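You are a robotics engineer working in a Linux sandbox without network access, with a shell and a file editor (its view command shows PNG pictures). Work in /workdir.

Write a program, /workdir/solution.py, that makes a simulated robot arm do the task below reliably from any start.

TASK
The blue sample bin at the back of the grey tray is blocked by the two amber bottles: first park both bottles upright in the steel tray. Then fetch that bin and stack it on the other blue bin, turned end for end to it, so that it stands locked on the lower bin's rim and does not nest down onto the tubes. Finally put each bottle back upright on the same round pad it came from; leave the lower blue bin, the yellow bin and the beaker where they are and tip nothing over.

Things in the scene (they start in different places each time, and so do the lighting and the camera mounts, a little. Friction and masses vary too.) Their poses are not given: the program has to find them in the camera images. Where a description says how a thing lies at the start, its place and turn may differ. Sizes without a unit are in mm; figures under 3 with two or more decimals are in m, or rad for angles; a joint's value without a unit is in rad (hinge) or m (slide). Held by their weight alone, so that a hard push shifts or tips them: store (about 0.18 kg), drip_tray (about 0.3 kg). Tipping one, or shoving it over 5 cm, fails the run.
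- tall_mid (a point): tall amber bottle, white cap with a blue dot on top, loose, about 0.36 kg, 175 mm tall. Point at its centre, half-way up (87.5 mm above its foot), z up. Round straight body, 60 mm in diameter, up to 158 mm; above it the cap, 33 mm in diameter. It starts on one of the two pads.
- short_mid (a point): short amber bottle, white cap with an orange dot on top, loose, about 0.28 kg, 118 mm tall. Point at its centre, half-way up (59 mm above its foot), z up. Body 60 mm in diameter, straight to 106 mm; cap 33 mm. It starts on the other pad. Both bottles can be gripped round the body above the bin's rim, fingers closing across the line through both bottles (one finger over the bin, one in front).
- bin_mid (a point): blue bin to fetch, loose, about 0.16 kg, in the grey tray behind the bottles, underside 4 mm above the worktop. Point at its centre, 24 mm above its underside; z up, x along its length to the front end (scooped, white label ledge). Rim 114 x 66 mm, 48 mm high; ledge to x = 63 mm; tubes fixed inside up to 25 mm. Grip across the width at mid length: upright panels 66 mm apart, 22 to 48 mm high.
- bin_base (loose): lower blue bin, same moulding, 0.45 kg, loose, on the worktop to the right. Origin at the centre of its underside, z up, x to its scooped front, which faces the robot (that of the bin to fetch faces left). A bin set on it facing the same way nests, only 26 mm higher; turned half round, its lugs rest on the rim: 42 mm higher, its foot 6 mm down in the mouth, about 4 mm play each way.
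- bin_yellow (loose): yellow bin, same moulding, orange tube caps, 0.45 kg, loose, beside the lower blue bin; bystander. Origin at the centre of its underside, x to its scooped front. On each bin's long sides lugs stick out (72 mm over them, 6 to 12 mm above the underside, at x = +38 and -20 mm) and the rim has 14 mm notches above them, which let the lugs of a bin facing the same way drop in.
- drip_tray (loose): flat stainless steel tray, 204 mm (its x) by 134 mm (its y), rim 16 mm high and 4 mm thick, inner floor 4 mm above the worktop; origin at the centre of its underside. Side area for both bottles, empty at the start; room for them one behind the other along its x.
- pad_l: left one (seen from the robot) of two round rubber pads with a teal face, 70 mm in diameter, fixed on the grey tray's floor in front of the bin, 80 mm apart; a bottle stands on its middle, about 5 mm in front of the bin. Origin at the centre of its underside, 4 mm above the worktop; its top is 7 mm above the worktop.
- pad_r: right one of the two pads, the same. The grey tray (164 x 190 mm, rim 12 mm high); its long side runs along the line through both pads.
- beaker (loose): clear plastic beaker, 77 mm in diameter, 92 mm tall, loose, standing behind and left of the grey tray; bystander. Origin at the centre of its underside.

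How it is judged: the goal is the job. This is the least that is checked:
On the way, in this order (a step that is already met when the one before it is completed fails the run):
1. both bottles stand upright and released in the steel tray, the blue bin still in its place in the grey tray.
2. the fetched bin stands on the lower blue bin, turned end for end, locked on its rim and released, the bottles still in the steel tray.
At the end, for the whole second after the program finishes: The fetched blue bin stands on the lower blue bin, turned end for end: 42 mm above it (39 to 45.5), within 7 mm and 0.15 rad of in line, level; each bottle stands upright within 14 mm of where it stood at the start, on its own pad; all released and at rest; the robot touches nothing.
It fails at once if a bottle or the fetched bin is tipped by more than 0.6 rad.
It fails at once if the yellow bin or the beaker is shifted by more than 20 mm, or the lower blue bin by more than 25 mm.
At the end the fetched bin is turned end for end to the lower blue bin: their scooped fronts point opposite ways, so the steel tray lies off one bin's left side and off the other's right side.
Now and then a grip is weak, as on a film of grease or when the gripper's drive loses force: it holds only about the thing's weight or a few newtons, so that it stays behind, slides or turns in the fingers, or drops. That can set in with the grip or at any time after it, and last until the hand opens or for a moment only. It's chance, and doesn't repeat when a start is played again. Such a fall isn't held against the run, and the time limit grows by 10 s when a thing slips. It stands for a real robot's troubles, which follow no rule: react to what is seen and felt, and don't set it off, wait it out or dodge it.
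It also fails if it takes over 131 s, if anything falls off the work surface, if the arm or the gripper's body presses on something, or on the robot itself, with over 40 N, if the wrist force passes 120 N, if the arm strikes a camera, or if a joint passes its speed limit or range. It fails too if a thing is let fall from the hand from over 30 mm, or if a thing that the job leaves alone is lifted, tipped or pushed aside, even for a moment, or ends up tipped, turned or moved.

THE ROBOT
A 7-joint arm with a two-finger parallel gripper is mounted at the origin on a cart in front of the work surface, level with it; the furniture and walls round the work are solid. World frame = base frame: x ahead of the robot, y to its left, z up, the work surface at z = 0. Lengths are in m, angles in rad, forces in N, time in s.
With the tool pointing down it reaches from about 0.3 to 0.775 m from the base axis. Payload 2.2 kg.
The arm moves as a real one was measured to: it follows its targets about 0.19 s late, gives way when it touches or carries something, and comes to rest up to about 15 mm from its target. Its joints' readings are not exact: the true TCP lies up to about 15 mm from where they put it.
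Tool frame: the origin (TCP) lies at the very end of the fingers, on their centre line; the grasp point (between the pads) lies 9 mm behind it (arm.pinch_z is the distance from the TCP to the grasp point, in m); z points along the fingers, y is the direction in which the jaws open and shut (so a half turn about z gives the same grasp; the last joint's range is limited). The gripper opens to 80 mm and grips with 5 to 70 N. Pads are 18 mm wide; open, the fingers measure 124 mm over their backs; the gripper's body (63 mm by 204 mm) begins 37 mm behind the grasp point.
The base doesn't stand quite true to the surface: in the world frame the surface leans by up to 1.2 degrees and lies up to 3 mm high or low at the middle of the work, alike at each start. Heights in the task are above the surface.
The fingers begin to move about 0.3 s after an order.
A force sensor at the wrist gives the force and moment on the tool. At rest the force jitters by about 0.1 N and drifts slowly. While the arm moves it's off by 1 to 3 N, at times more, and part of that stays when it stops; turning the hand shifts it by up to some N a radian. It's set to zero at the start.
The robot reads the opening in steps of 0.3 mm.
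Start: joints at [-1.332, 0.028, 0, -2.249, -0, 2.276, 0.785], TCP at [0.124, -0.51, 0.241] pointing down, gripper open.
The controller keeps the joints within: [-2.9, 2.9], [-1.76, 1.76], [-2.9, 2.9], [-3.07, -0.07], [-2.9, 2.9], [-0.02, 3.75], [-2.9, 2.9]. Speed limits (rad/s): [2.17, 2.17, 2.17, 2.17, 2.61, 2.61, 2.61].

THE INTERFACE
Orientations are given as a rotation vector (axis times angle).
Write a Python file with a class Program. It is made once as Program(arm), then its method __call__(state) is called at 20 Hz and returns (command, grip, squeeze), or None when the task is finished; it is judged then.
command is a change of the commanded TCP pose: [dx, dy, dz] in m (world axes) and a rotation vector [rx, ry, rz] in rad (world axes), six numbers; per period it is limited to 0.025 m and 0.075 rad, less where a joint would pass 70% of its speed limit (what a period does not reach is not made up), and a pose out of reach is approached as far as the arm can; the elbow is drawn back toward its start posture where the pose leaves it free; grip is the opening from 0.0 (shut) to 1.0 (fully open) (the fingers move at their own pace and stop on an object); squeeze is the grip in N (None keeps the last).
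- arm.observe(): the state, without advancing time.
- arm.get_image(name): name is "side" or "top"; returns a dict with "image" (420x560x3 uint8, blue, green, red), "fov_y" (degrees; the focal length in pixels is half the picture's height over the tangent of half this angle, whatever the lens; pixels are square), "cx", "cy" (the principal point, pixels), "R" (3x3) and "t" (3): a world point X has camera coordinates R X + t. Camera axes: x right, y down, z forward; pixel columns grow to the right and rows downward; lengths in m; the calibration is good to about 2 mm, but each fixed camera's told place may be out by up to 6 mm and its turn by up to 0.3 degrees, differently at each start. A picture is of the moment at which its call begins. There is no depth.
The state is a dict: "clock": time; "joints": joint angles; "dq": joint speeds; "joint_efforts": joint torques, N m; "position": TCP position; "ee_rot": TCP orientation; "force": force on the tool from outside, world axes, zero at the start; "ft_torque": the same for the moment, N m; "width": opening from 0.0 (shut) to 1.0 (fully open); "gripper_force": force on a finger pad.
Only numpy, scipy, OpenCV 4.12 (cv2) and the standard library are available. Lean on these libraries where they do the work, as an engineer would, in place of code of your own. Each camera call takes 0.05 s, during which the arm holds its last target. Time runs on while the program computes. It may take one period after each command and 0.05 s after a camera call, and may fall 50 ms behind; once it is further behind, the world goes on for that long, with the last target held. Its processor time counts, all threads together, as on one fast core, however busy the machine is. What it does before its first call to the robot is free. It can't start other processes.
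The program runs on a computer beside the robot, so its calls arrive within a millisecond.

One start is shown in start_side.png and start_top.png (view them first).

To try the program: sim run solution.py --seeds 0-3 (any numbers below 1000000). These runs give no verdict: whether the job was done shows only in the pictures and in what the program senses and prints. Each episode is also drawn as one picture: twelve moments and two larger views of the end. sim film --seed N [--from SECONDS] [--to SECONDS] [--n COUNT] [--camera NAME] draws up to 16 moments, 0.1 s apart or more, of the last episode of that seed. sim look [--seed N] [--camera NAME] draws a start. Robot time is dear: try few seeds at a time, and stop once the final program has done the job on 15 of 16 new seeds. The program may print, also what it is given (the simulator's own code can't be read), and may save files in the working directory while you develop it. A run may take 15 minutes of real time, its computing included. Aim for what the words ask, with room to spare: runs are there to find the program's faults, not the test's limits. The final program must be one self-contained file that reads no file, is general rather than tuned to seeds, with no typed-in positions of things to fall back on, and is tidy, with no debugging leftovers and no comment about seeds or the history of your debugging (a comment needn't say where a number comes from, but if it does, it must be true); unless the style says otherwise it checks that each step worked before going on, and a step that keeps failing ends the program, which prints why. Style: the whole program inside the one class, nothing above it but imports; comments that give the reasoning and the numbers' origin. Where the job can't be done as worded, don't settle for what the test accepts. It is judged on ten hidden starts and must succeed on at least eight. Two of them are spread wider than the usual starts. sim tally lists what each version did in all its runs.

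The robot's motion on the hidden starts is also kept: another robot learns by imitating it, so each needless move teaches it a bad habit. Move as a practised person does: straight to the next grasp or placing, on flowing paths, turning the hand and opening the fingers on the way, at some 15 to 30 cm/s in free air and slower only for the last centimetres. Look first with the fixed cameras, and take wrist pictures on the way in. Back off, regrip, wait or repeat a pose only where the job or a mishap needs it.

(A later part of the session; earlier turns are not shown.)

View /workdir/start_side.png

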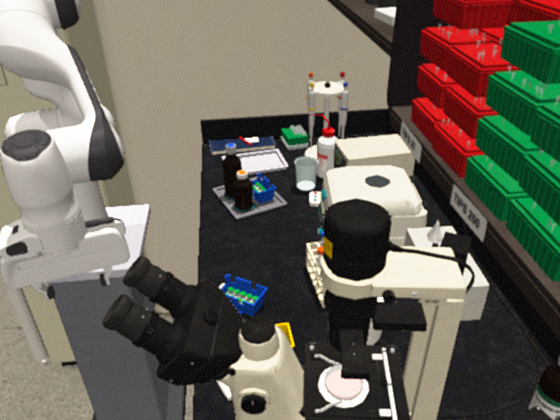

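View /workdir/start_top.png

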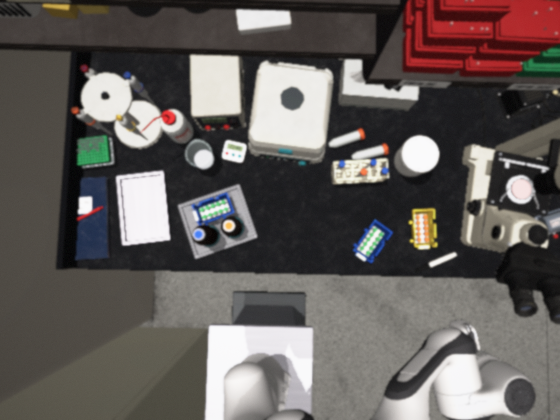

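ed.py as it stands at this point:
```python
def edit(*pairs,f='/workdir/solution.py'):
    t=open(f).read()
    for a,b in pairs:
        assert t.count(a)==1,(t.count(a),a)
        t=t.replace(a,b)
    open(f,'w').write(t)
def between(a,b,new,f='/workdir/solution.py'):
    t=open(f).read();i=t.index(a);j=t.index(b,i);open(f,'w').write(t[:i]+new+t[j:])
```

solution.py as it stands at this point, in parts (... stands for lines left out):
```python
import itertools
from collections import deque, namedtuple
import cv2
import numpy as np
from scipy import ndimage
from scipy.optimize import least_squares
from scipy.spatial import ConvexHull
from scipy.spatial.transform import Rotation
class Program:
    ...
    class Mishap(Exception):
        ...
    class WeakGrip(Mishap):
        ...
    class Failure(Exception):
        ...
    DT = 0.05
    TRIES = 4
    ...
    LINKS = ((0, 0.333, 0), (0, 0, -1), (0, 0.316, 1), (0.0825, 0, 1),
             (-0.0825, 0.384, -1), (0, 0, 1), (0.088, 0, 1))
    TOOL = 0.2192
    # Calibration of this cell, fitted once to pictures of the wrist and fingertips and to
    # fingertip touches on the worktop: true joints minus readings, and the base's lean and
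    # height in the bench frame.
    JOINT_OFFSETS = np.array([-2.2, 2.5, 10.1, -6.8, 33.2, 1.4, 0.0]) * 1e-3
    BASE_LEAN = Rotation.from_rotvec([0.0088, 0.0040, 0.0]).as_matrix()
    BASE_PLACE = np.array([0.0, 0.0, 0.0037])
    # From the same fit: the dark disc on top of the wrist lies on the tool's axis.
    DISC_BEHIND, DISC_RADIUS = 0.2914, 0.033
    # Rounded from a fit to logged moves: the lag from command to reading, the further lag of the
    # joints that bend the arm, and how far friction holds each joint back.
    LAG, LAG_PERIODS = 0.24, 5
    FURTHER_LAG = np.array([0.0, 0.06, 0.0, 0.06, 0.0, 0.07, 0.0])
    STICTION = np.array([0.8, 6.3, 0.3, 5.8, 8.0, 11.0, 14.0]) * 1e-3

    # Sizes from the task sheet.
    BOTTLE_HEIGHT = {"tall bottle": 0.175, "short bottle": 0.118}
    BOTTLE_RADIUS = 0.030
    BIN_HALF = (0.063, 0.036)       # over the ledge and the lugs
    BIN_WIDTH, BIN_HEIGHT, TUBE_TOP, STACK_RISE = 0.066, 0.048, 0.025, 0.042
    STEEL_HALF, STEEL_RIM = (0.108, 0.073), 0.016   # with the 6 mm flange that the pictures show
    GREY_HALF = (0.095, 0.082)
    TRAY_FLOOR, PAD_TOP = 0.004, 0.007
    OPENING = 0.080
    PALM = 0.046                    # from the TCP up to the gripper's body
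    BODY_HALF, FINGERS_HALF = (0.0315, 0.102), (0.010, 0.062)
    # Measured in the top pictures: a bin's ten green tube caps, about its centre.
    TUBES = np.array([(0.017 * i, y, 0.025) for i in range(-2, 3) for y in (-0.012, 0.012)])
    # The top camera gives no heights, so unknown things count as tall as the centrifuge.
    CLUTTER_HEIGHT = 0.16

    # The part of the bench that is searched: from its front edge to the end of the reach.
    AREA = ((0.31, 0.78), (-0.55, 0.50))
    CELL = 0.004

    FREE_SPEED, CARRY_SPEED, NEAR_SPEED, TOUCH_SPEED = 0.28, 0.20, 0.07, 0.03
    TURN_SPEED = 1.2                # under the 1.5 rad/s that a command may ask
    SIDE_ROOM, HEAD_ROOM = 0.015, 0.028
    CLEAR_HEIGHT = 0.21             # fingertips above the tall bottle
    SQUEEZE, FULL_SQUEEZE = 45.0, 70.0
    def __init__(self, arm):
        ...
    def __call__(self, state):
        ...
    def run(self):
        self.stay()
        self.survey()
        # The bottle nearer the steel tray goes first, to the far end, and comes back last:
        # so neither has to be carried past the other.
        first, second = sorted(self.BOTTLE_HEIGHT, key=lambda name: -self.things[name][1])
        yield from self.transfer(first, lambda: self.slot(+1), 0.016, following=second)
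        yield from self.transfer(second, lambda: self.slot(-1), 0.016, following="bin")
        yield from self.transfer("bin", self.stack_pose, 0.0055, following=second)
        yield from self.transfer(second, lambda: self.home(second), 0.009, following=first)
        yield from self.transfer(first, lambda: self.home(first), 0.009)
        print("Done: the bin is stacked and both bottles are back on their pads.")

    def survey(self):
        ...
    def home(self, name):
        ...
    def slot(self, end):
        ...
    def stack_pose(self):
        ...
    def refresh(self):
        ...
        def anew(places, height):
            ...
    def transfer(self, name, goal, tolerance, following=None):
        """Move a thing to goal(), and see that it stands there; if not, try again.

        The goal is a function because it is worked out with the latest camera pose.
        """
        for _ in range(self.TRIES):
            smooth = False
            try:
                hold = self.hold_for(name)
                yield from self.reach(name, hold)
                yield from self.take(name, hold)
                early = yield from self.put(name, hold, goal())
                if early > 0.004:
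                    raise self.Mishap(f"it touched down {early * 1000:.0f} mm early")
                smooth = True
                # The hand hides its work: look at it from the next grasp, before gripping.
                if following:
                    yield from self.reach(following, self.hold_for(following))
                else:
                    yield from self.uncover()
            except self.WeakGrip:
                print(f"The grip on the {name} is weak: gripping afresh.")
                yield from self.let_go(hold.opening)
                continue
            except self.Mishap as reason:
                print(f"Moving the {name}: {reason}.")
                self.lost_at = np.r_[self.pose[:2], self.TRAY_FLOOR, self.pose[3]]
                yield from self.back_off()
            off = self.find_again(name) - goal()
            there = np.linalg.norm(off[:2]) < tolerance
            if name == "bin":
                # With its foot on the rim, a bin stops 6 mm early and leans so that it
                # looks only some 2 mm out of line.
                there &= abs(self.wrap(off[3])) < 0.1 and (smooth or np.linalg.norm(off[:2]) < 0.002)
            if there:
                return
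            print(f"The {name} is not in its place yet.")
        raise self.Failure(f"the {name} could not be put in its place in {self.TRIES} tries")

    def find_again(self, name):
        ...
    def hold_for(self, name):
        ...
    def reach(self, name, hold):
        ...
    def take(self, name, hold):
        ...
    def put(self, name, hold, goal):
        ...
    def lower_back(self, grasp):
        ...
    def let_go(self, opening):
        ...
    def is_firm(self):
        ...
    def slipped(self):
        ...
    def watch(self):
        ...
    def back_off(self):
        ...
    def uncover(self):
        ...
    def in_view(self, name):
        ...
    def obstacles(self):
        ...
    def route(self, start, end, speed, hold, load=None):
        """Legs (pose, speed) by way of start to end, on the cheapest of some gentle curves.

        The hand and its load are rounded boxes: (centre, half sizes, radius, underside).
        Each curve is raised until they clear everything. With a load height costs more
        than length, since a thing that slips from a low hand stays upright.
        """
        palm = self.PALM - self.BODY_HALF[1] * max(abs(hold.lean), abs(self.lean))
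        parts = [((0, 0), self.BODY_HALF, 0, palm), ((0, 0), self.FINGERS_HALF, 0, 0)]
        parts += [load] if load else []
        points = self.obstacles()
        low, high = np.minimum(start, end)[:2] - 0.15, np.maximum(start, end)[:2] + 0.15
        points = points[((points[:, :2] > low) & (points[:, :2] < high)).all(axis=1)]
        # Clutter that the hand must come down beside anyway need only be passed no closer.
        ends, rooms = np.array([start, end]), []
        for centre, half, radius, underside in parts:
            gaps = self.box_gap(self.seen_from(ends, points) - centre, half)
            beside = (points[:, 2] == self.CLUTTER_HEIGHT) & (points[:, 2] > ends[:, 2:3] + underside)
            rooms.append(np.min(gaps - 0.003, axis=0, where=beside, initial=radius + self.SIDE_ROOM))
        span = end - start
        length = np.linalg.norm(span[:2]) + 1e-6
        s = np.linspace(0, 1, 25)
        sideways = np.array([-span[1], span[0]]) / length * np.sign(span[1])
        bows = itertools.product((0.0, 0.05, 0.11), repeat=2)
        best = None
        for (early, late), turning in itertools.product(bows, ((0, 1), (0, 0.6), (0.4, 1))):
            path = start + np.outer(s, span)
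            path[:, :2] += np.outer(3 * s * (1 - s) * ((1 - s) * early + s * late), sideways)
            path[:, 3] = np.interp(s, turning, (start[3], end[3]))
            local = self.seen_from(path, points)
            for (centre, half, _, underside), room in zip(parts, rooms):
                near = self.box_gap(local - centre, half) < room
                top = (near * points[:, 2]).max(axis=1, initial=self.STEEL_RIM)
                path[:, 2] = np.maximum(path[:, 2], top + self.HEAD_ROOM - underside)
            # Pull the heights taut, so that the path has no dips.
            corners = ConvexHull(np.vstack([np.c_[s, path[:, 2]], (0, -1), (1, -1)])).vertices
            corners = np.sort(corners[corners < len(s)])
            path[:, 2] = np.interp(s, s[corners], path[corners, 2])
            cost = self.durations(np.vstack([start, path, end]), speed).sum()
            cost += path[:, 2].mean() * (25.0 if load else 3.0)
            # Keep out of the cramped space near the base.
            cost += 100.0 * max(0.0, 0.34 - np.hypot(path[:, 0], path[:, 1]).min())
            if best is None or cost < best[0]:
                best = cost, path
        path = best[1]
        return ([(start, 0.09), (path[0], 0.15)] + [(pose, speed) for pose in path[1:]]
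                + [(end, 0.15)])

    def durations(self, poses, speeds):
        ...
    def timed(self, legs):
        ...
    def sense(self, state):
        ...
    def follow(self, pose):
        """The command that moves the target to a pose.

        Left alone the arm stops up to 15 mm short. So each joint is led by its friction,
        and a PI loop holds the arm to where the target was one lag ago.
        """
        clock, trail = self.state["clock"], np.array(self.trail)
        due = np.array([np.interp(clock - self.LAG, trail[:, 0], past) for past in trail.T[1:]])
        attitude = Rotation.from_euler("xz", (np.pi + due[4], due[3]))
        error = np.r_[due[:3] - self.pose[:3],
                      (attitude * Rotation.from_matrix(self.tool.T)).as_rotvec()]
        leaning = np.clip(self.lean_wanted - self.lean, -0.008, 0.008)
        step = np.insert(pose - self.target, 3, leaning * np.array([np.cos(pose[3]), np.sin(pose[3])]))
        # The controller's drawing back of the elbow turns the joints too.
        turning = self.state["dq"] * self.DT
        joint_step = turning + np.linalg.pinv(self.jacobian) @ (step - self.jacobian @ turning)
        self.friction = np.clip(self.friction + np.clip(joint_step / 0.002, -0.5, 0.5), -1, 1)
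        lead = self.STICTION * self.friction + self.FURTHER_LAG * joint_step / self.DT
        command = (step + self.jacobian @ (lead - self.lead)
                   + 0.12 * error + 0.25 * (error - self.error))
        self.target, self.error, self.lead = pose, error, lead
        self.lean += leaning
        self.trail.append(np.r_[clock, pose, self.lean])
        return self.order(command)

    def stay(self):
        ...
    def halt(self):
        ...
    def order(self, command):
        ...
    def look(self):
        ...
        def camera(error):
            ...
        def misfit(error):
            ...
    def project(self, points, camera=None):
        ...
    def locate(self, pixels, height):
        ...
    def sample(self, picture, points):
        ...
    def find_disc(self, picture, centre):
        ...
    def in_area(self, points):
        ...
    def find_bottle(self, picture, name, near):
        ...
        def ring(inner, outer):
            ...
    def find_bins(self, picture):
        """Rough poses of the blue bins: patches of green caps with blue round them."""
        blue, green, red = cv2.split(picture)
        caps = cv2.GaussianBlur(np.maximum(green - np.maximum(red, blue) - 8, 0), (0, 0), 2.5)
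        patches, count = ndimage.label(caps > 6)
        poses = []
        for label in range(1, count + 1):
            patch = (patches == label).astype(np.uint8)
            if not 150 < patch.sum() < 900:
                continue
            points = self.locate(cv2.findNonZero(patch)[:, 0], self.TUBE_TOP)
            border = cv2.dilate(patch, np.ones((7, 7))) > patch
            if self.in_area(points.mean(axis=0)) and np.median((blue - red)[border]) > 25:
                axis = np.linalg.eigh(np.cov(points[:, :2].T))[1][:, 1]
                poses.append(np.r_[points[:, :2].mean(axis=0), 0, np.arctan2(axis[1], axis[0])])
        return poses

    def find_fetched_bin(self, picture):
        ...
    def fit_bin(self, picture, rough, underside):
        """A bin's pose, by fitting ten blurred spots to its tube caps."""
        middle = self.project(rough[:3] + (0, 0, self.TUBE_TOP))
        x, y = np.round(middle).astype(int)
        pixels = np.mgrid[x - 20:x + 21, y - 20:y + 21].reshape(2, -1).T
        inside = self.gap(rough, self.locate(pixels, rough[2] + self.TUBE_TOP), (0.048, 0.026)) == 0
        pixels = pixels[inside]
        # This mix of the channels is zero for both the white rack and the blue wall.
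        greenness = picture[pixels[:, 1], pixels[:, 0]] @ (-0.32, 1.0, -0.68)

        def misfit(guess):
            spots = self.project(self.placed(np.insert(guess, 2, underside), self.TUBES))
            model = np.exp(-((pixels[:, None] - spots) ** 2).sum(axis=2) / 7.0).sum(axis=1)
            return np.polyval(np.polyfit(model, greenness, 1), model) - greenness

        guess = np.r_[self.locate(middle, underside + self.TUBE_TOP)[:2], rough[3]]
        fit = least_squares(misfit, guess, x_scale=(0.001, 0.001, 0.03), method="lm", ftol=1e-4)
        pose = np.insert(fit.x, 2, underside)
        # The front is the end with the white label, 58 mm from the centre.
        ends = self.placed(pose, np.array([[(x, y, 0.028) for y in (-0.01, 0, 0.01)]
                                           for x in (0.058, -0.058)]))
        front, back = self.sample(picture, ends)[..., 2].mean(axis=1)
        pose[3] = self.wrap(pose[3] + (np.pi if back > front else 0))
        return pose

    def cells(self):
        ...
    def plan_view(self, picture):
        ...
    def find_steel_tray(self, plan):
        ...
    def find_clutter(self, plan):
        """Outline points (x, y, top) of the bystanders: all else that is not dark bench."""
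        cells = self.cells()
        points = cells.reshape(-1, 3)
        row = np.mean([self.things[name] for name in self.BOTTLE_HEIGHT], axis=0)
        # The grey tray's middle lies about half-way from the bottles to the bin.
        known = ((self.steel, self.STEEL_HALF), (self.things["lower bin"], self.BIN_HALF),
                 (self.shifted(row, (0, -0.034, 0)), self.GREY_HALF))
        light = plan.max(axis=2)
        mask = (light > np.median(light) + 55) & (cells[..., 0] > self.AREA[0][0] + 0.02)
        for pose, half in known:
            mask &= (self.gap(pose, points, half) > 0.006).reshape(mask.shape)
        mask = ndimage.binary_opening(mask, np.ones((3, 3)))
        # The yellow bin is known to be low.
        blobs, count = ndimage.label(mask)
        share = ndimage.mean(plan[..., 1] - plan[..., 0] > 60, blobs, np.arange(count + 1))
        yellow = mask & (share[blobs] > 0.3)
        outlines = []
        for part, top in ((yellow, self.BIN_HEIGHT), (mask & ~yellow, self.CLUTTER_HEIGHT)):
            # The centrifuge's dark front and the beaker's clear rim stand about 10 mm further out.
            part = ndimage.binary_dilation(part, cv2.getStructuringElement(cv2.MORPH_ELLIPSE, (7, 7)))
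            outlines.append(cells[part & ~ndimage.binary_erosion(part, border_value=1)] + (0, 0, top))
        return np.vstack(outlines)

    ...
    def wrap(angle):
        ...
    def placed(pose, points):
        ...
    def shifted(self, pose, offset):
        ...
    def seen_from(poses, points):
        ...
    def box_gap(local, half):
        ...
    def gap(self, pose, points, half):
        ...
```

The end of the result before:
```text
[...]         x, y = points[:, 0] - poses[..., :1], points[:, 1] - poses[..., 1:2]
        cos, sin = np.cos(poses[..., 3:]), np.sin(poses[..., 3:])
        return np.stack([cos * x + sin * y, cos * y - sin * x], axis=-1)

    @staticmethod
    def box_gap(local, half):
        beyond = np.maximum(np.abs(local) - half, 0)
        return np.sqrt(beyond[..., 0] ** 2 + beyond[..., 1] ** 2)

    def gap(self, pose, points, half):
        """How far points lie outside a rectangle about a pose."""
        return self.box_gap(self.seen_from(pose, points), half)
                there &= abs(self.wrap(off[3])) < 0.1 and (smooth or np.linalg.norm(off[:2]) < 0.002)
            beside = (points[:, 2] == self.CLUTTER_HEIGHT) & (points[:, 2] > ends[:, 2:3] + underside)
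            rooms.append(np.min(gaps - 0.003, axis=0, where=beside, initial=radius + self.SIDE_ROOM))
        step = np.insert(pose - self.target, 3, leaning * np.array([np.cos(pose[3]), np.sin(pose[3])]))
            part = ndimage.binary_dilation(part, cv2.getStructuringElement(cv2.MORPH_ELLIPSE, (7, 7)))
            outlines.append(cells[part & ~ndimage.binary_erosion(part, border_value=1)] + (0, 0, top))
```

```bash
cd /workdir; python3 - <<'E'
from ed import *
edit(("    # From the same fit: the dark disc on top of the wrist lies on the tool's axis.","    # The dark disc on top of the wrist, on the tool's axis, as measured in those pictures."),
("    # Rounded from a fit to logged moves: the lag from command to reading, the further lag of the\n    # joints","    # Based on a fit to logged moves: the lag from command to reading, the further lag of\n    # the joints"),
("channels is zero for","channels is about zero for"),
("so unknown things count as tall as the centrifuge.","so unknown things get about the centrifuge's."),
("""            there = np.linalg.norm(off[:2]) < tolerance
""","""            aside = np.linalg.norm(off[:2])
            there = aside < tolerance
"""),("(smooth or np.linalg.norm(off[:2]) < 0.002)","(smooth or aside < 0.002)"),
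("                # looks only some 2 mm out of line.","                # may look only some 2 mm out of line: after a mishap, be strict."),
("        ends, rooms = np.array([start, end]), []","        ends, tops, rooms = np.array([start, end]), points[:, 2], []"),
("(points[:, 2] == self.CLUTTER_HEIGHT) & (points[:, 2] > ends","(tops == self.CLUTTER_HEIGHT) & (tops > ends"),("(near * points[:, 2])","(near * tops)"),
("np.min(gaps - 0.003, axis=0, where","(gaps - 0.003).min(axis=0, where"),
("        step = np.insert(pose - self.target, 3, leaning * np.array([np.cos(pose[3]), np.sin(pose[3])]))","        tool_x = np.array([np.cos(pose[3]), np.sin(pose[3])])\n        step = np.insert(pose - self.target, 3, leaning * tool_x)"),
("""        outlines = []
""","""        # The centrifuge's dark front and the beaker's clear rim stand about 10 mm further out.
        margin = cv2.getStructuringElement(cv2.MORPH_ELLIPSE, (7, 7))
        outlines = []
"""),
("""            # The centrifuge's dark front and the beaker's clear rim stand about 10 mm further out.
            part = ndimage.binary_dilation(part, cv2.getStructuringElement(cv2.MORPH_ELLIPSE, (7, 7)))
            outlines.append(cells[part & ~ndimage.binary_erosion(part, border_value=1)] + (0, 0, top))""","""            part = ndimage.binary_dilation(part, margin)
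            edge = part & ~ndimage.binary_erosion(part, border_value=1)
            outlines.append(cells[edge] + (0, 0, top))"""),
("        yield from self.transfer(first, lambda: self.slot(+1)","        # The tolerances lie inside the 20 mm to the steel rim and the task's 7 and 14 mm.\n        yield from self.transfer(first, lambda: self.slot(+1)"),
("            if not 150 < patch.sum() < 900:","            if not 150 < patch.sum() < 900:     # a bin's caps span some 400 pixels"),
)
E
sim run solution.py --seeds 1000-1007 | sed 's/(forces smoothed.*limit)//' | tee f1.txt
```

```text
seed 1000: ran (44.51 s, 0.06 s of it while the program computed)
  peaks : {'wrist_N': 8.1, 'joint_speed': 0.62}
  printed:
    Done: the bin is stacked and both bottles are back on their pads.
seed 1001: ran (51.02 s, 0.07 s of it while the program computed)
  peaks : {'wrist_N': 9.51, 'joint_speed': 0.65}
  printed:
    Done: the bin is stacked and both bottles are back on their pads.
seed 1002: ran (48.71 s, 0.06 s of it while the program computed)
  peaks : {'wrist_N': 8.35, 'joint_speed': 0.68}
  printed:
    Done: the bin is stacked and both bottles are back on their pads.
seed 1003: ran (50.27 s, 0.07 s of it while the program computed)
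  peaks : {'wrist_N': 11.54, 'joint_speed': 0.7}
  printed:
    Done: the bin is stacked and both bottles are back on their pads.
seed 1004: ran (48.83 s, 0.08 s of it while the program computed)
  peaks : {'wrist_N': 9.67, 'joint_speed': 0.64}
  printed:
    Done: the bin is stacked and both bottles are back on their pads.
seed 1005: ran (48.53 s, 0.07 s of it while the program computed)
  peaks : {'wrist_N': 9.88, 'joint_speed': 0.63}
  printed:
    The grip on the bin is weak: gripping afresh.
    Done: the bin is stacked and both bottles are back on their pads.
seed 1006: ran (46.88 s, 0.07 s of it while the program computed)
  peaks : {'wrist_N': 10.61, 'joint_speed': 0.64}
  printed:
    Done: the bin is stacked and both bottles are back on their pads.
seed 1007: ran (46.61 s, 0.06 s of it while the program computed)
  peaks : {'wrist_N': 9.04, 'joint_speed': 0.65}
  printed:
    Done: the bin is stacked and both bottles are back on their pads.
seed 1000 drawn, picture: /workdir/pics/film_63_1000.png
seed 1001 drawn, picture: /workdir/pics/film_63_1001.png
seed 1002 drawn, picture: /workdir/pics/film_63_1002.png
seed 1003 drawn, picture: /workdir/pics/film_63_1003.png
seed 1004 drawn, picture: /workdir/pics/film_63_1004.png
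seed 1005 drawn, picture: /workdir/pics/film_63_1005.png
seed 1006 drawn, picture: /workdir/pics/film_63_1006.png
seed 1007 drawn, picture: /workdir/pics/film_63_1007.png
8 run
```

```bash
cd /workdir; sim run solution.py --seeds 1008-1015 | sed 's/(forces smoothed.*limit)//' | grep -v -e drawn -e printed: | tee f2.txt; sim tally; python3 - <<'E'
import cv2,glob,numpy as np
A=[];B=[]
for s in range(1000,1016):
    im=cv2.imread(glob.glob(f'pics/film_*_{s}.png')[0])
    for L,c,k in((A,im[845:990,140:440],1.5),(B,im[830:1040,790:940],3)):
        c=cv2.resize(c,None,fx=k,fy=k,interpolation=cv2.INTER_CUBIC);cv2.putText(c,str(s),(5,20),0,.6,(0,255,255),2);L.append(c)
for n,L in(('a',A),('b',B)): cv2.imwrite(f'pics/{n}.png',np.vstack([np.hstack(L[i:i+4]) for i in range(0,16,4)]))
E
```

View /workdir/pics/a.png

View /workdir/pics/b.png

```text
seed 1008: ran (48.72 s, 0.07 s of it while the program computed)
  peaks : {'wrist_N': 9.24, 'joint_speed': 0.63}
    Done: the bin is stacked and both bottles are back on their pads.
seed 1009: ran (48.62 s, 0.07 s of it while the program computed)
  peaks : {'wrist_N': 9.58, 'joint_speed': 0.51}
    Done: the bin is stacked and both bottles are back on their pads.
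seed 1010: ran (49.18 s, 0.07 s of it while the program computed)
  peaks : {'wrist_N': 9.43, 'joint_speed': 0.64}
    Done: the bin is stacked and both bottles are back on their pads.
seed 1011: ran (43.27 s, 0.07 s of it while the program computed)
  peaks : {'wrist_N': 10.69, 'joint_speed': 0.66}
    Done: the bin is stacked and both bottles are back on their pads.
seed 1012: ran (45.73 s, 0.07 s of it while the program computed)
  peaks : {'wrist_N': 8.77, 'joint_speed': 0.68}
    Done: the bin is stacked and both bottles are back on their pads.
seed 1013: ran (48.6 s, 0.05 s of it while the program computed)
  peaks : {'wrist_N': 10.0, 'joint_speed': 0.69}
    Done: the bin is stacked and both bottles are back on their pads.
seed 1014: ran (48.03 s, 0.07 s of it while the program computed)
  peaks : {'wrist_N': 10.33, 'joint_speed': 0.59}
    Done: the bin is stacked and both bottles are back on their pads.
seed 1015: ran (48.08 s, 0.07 s of it while the program computed)
  peaks : {'wrist_N': 9.24, 'joint_speed': 0.5}
    Done: the bin is stacked and both bottles are back on their pads.
8 run
version 1, probe.py: 2 runs, on seeds 0-1; peak wrist force 0 N, highest fall 0 mm, largest shift of a thing to be left alone 0 mm
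version 2, probe.py: 18 runs, on seeds 2-19; peak wrist force 0 N, highest fall 0 mm, largest shift of a thing to be left alone 0 mm
version 3, exp1.py: 4 runs, on seeds 0-3; peak wrist force 2 N, highest fall 0 mm, largest shift of a thing to be left alone 0 mm
version 4, exp2.py: 2 runs, on seeds 0,18; peak wrist force 12 N, highest fall 0 mm, largest shift of a thing to be left alone 0 mm
version 5, dev.py: 2 runs, on seeds 0-1; peak wrist force 0 N, highest fall 0 mm, largest shift of a thing to be left alone 0 mm
version 6, dev.py: 2 runs, on seeds 0-1; peak wrist force 5 N, highest fall 0 mm, largest shift of a thing to be left alone 337 mm
version 7, dev.py: 4 runs, on seeds 0-3; peak wrist force 8 N, highest fall 0 mm, largest shift of a thing to be left alone 4 mm
version 8, dev.py: 5 runs, on seeds 0,4-7; peak wrist force 9 N, highest fall 0 mm, largest shift of a thing to be left alone 4 mm
version 9, dev.py: 8 runs, on seeds 8-15; peak wrist force 8 N, highest fall 0 mm, largest shift of a thing to be left alone 3 mm
version 10, dev.py: 4 runs, on seeds 0-3; peak wrist force 10 N, highest fall 778 mm, largest shift of a thing to be left alone 1109 mm
version 11, dev.py: 4 runs, on seeds 0-3; peak wrist force 13 N, highest fall 35 mm, largest shift of a thing to be left alone 336 mm
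version 12, solution.py as it stands: 16 runs, on seeds 1000-1015; peak wrist force 12 N, highest fall 0 mm, largest shift of a thing to be left alone 6 mm
```

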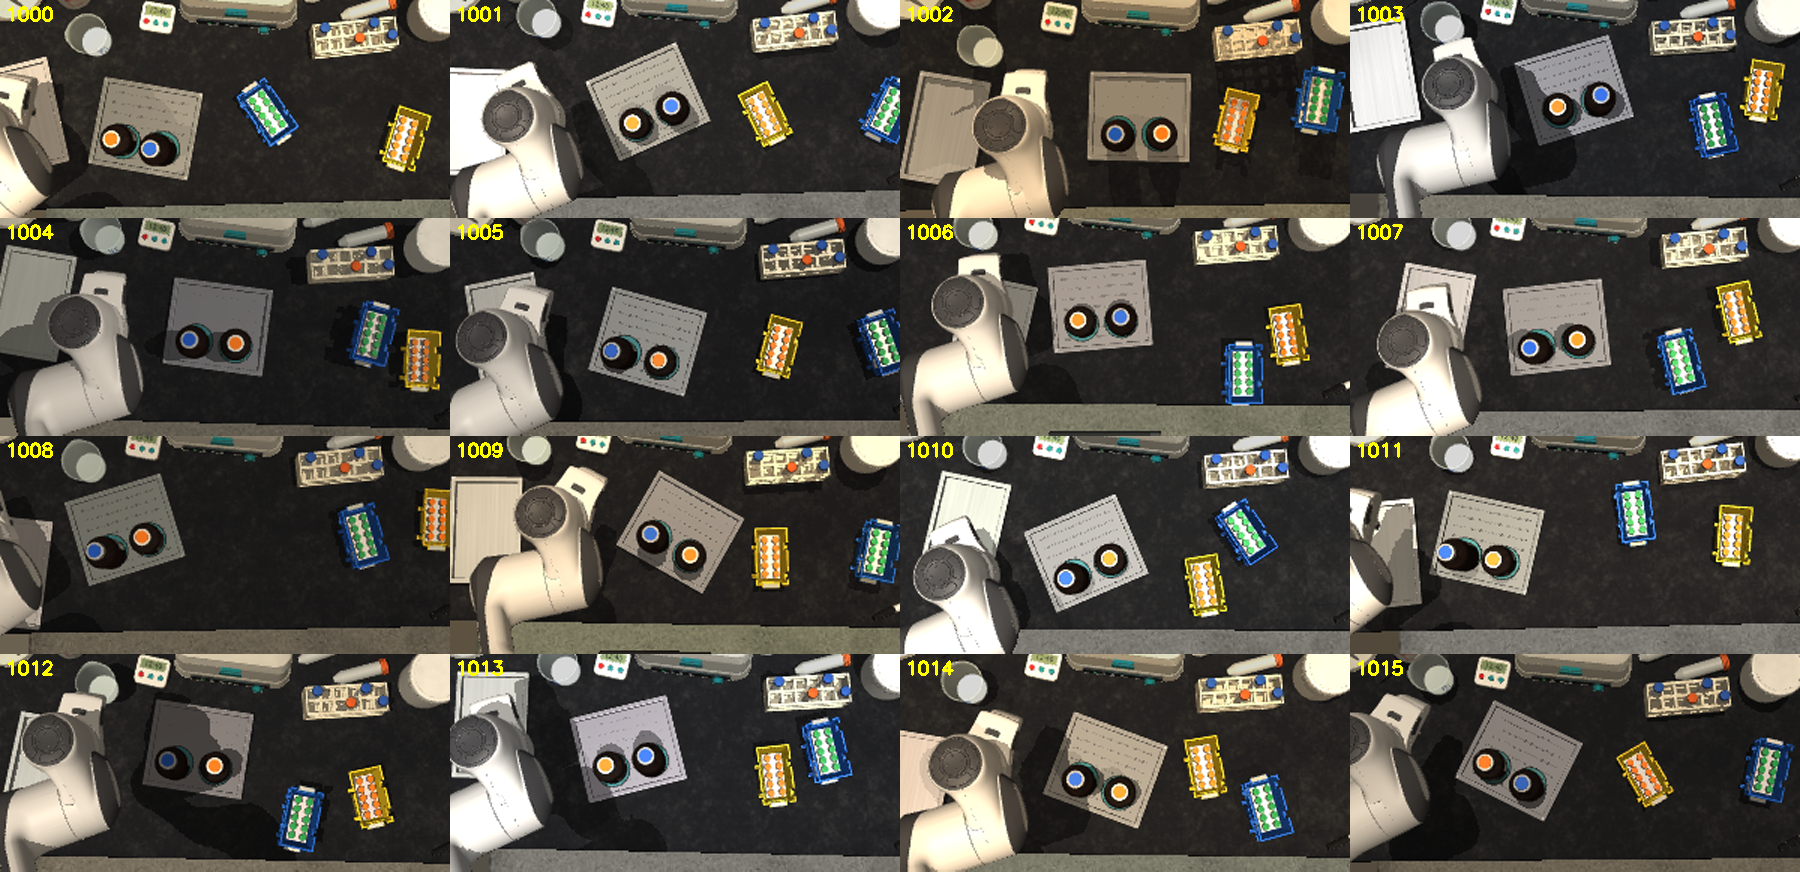

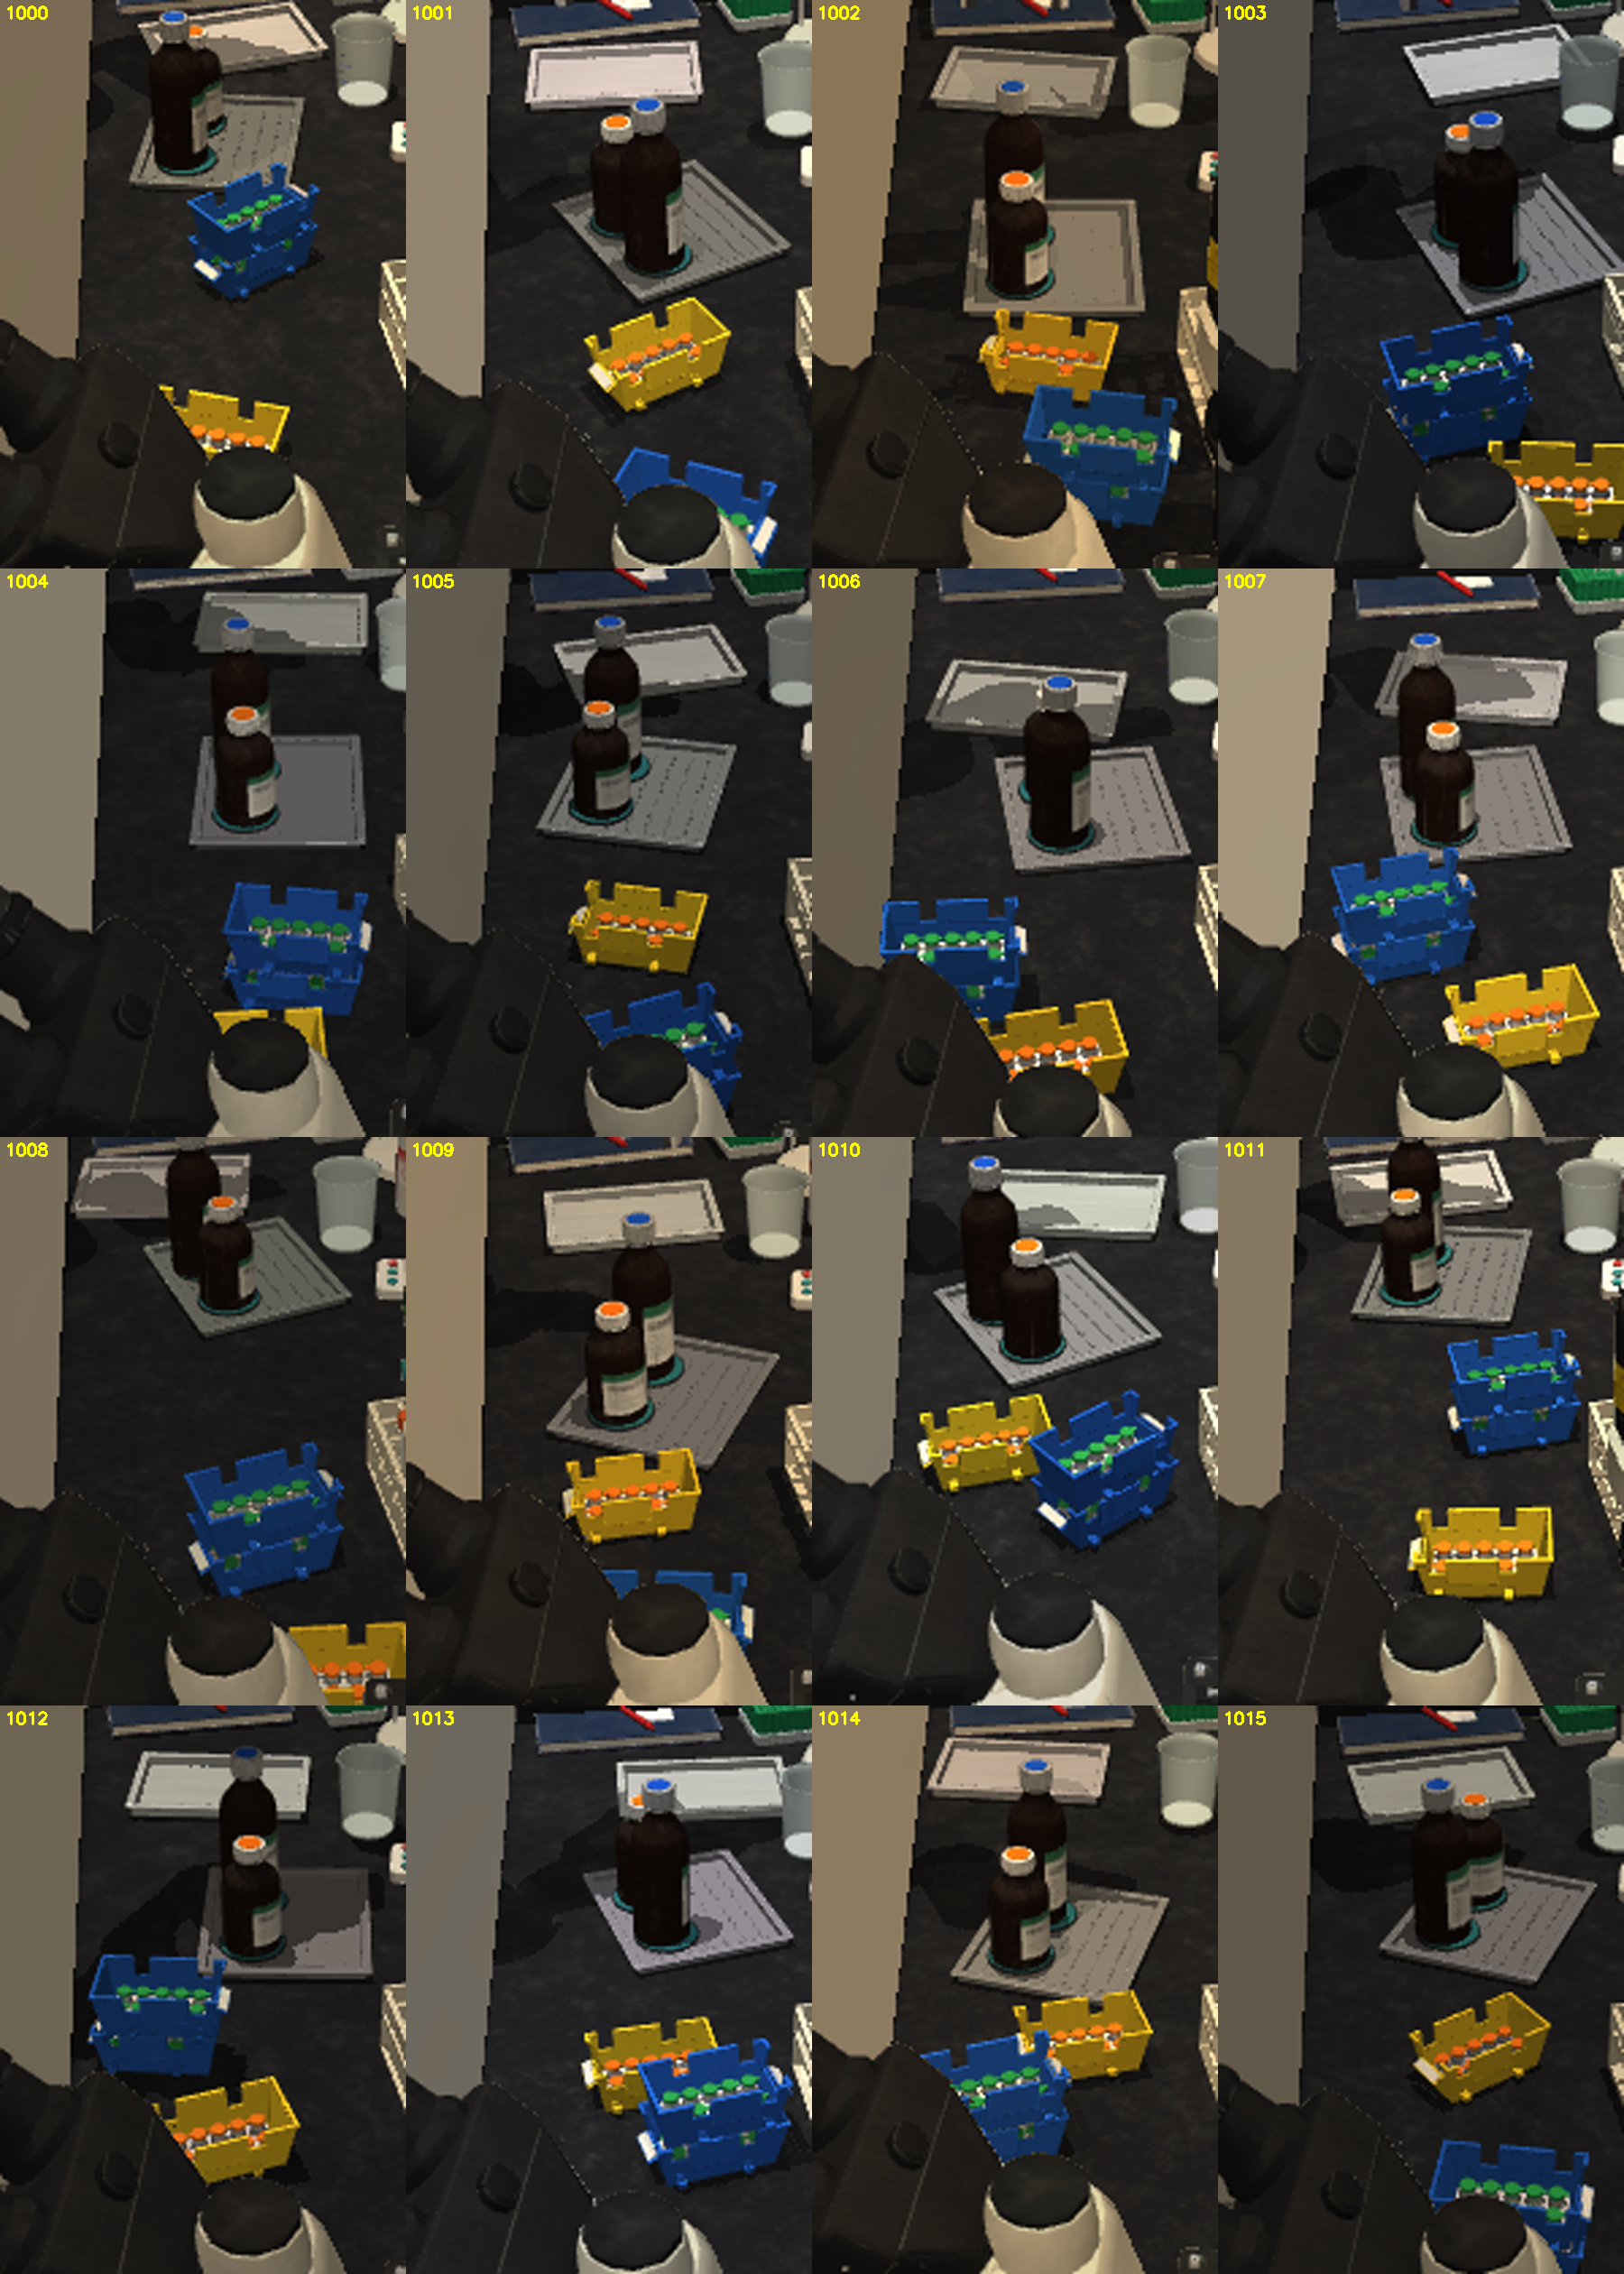

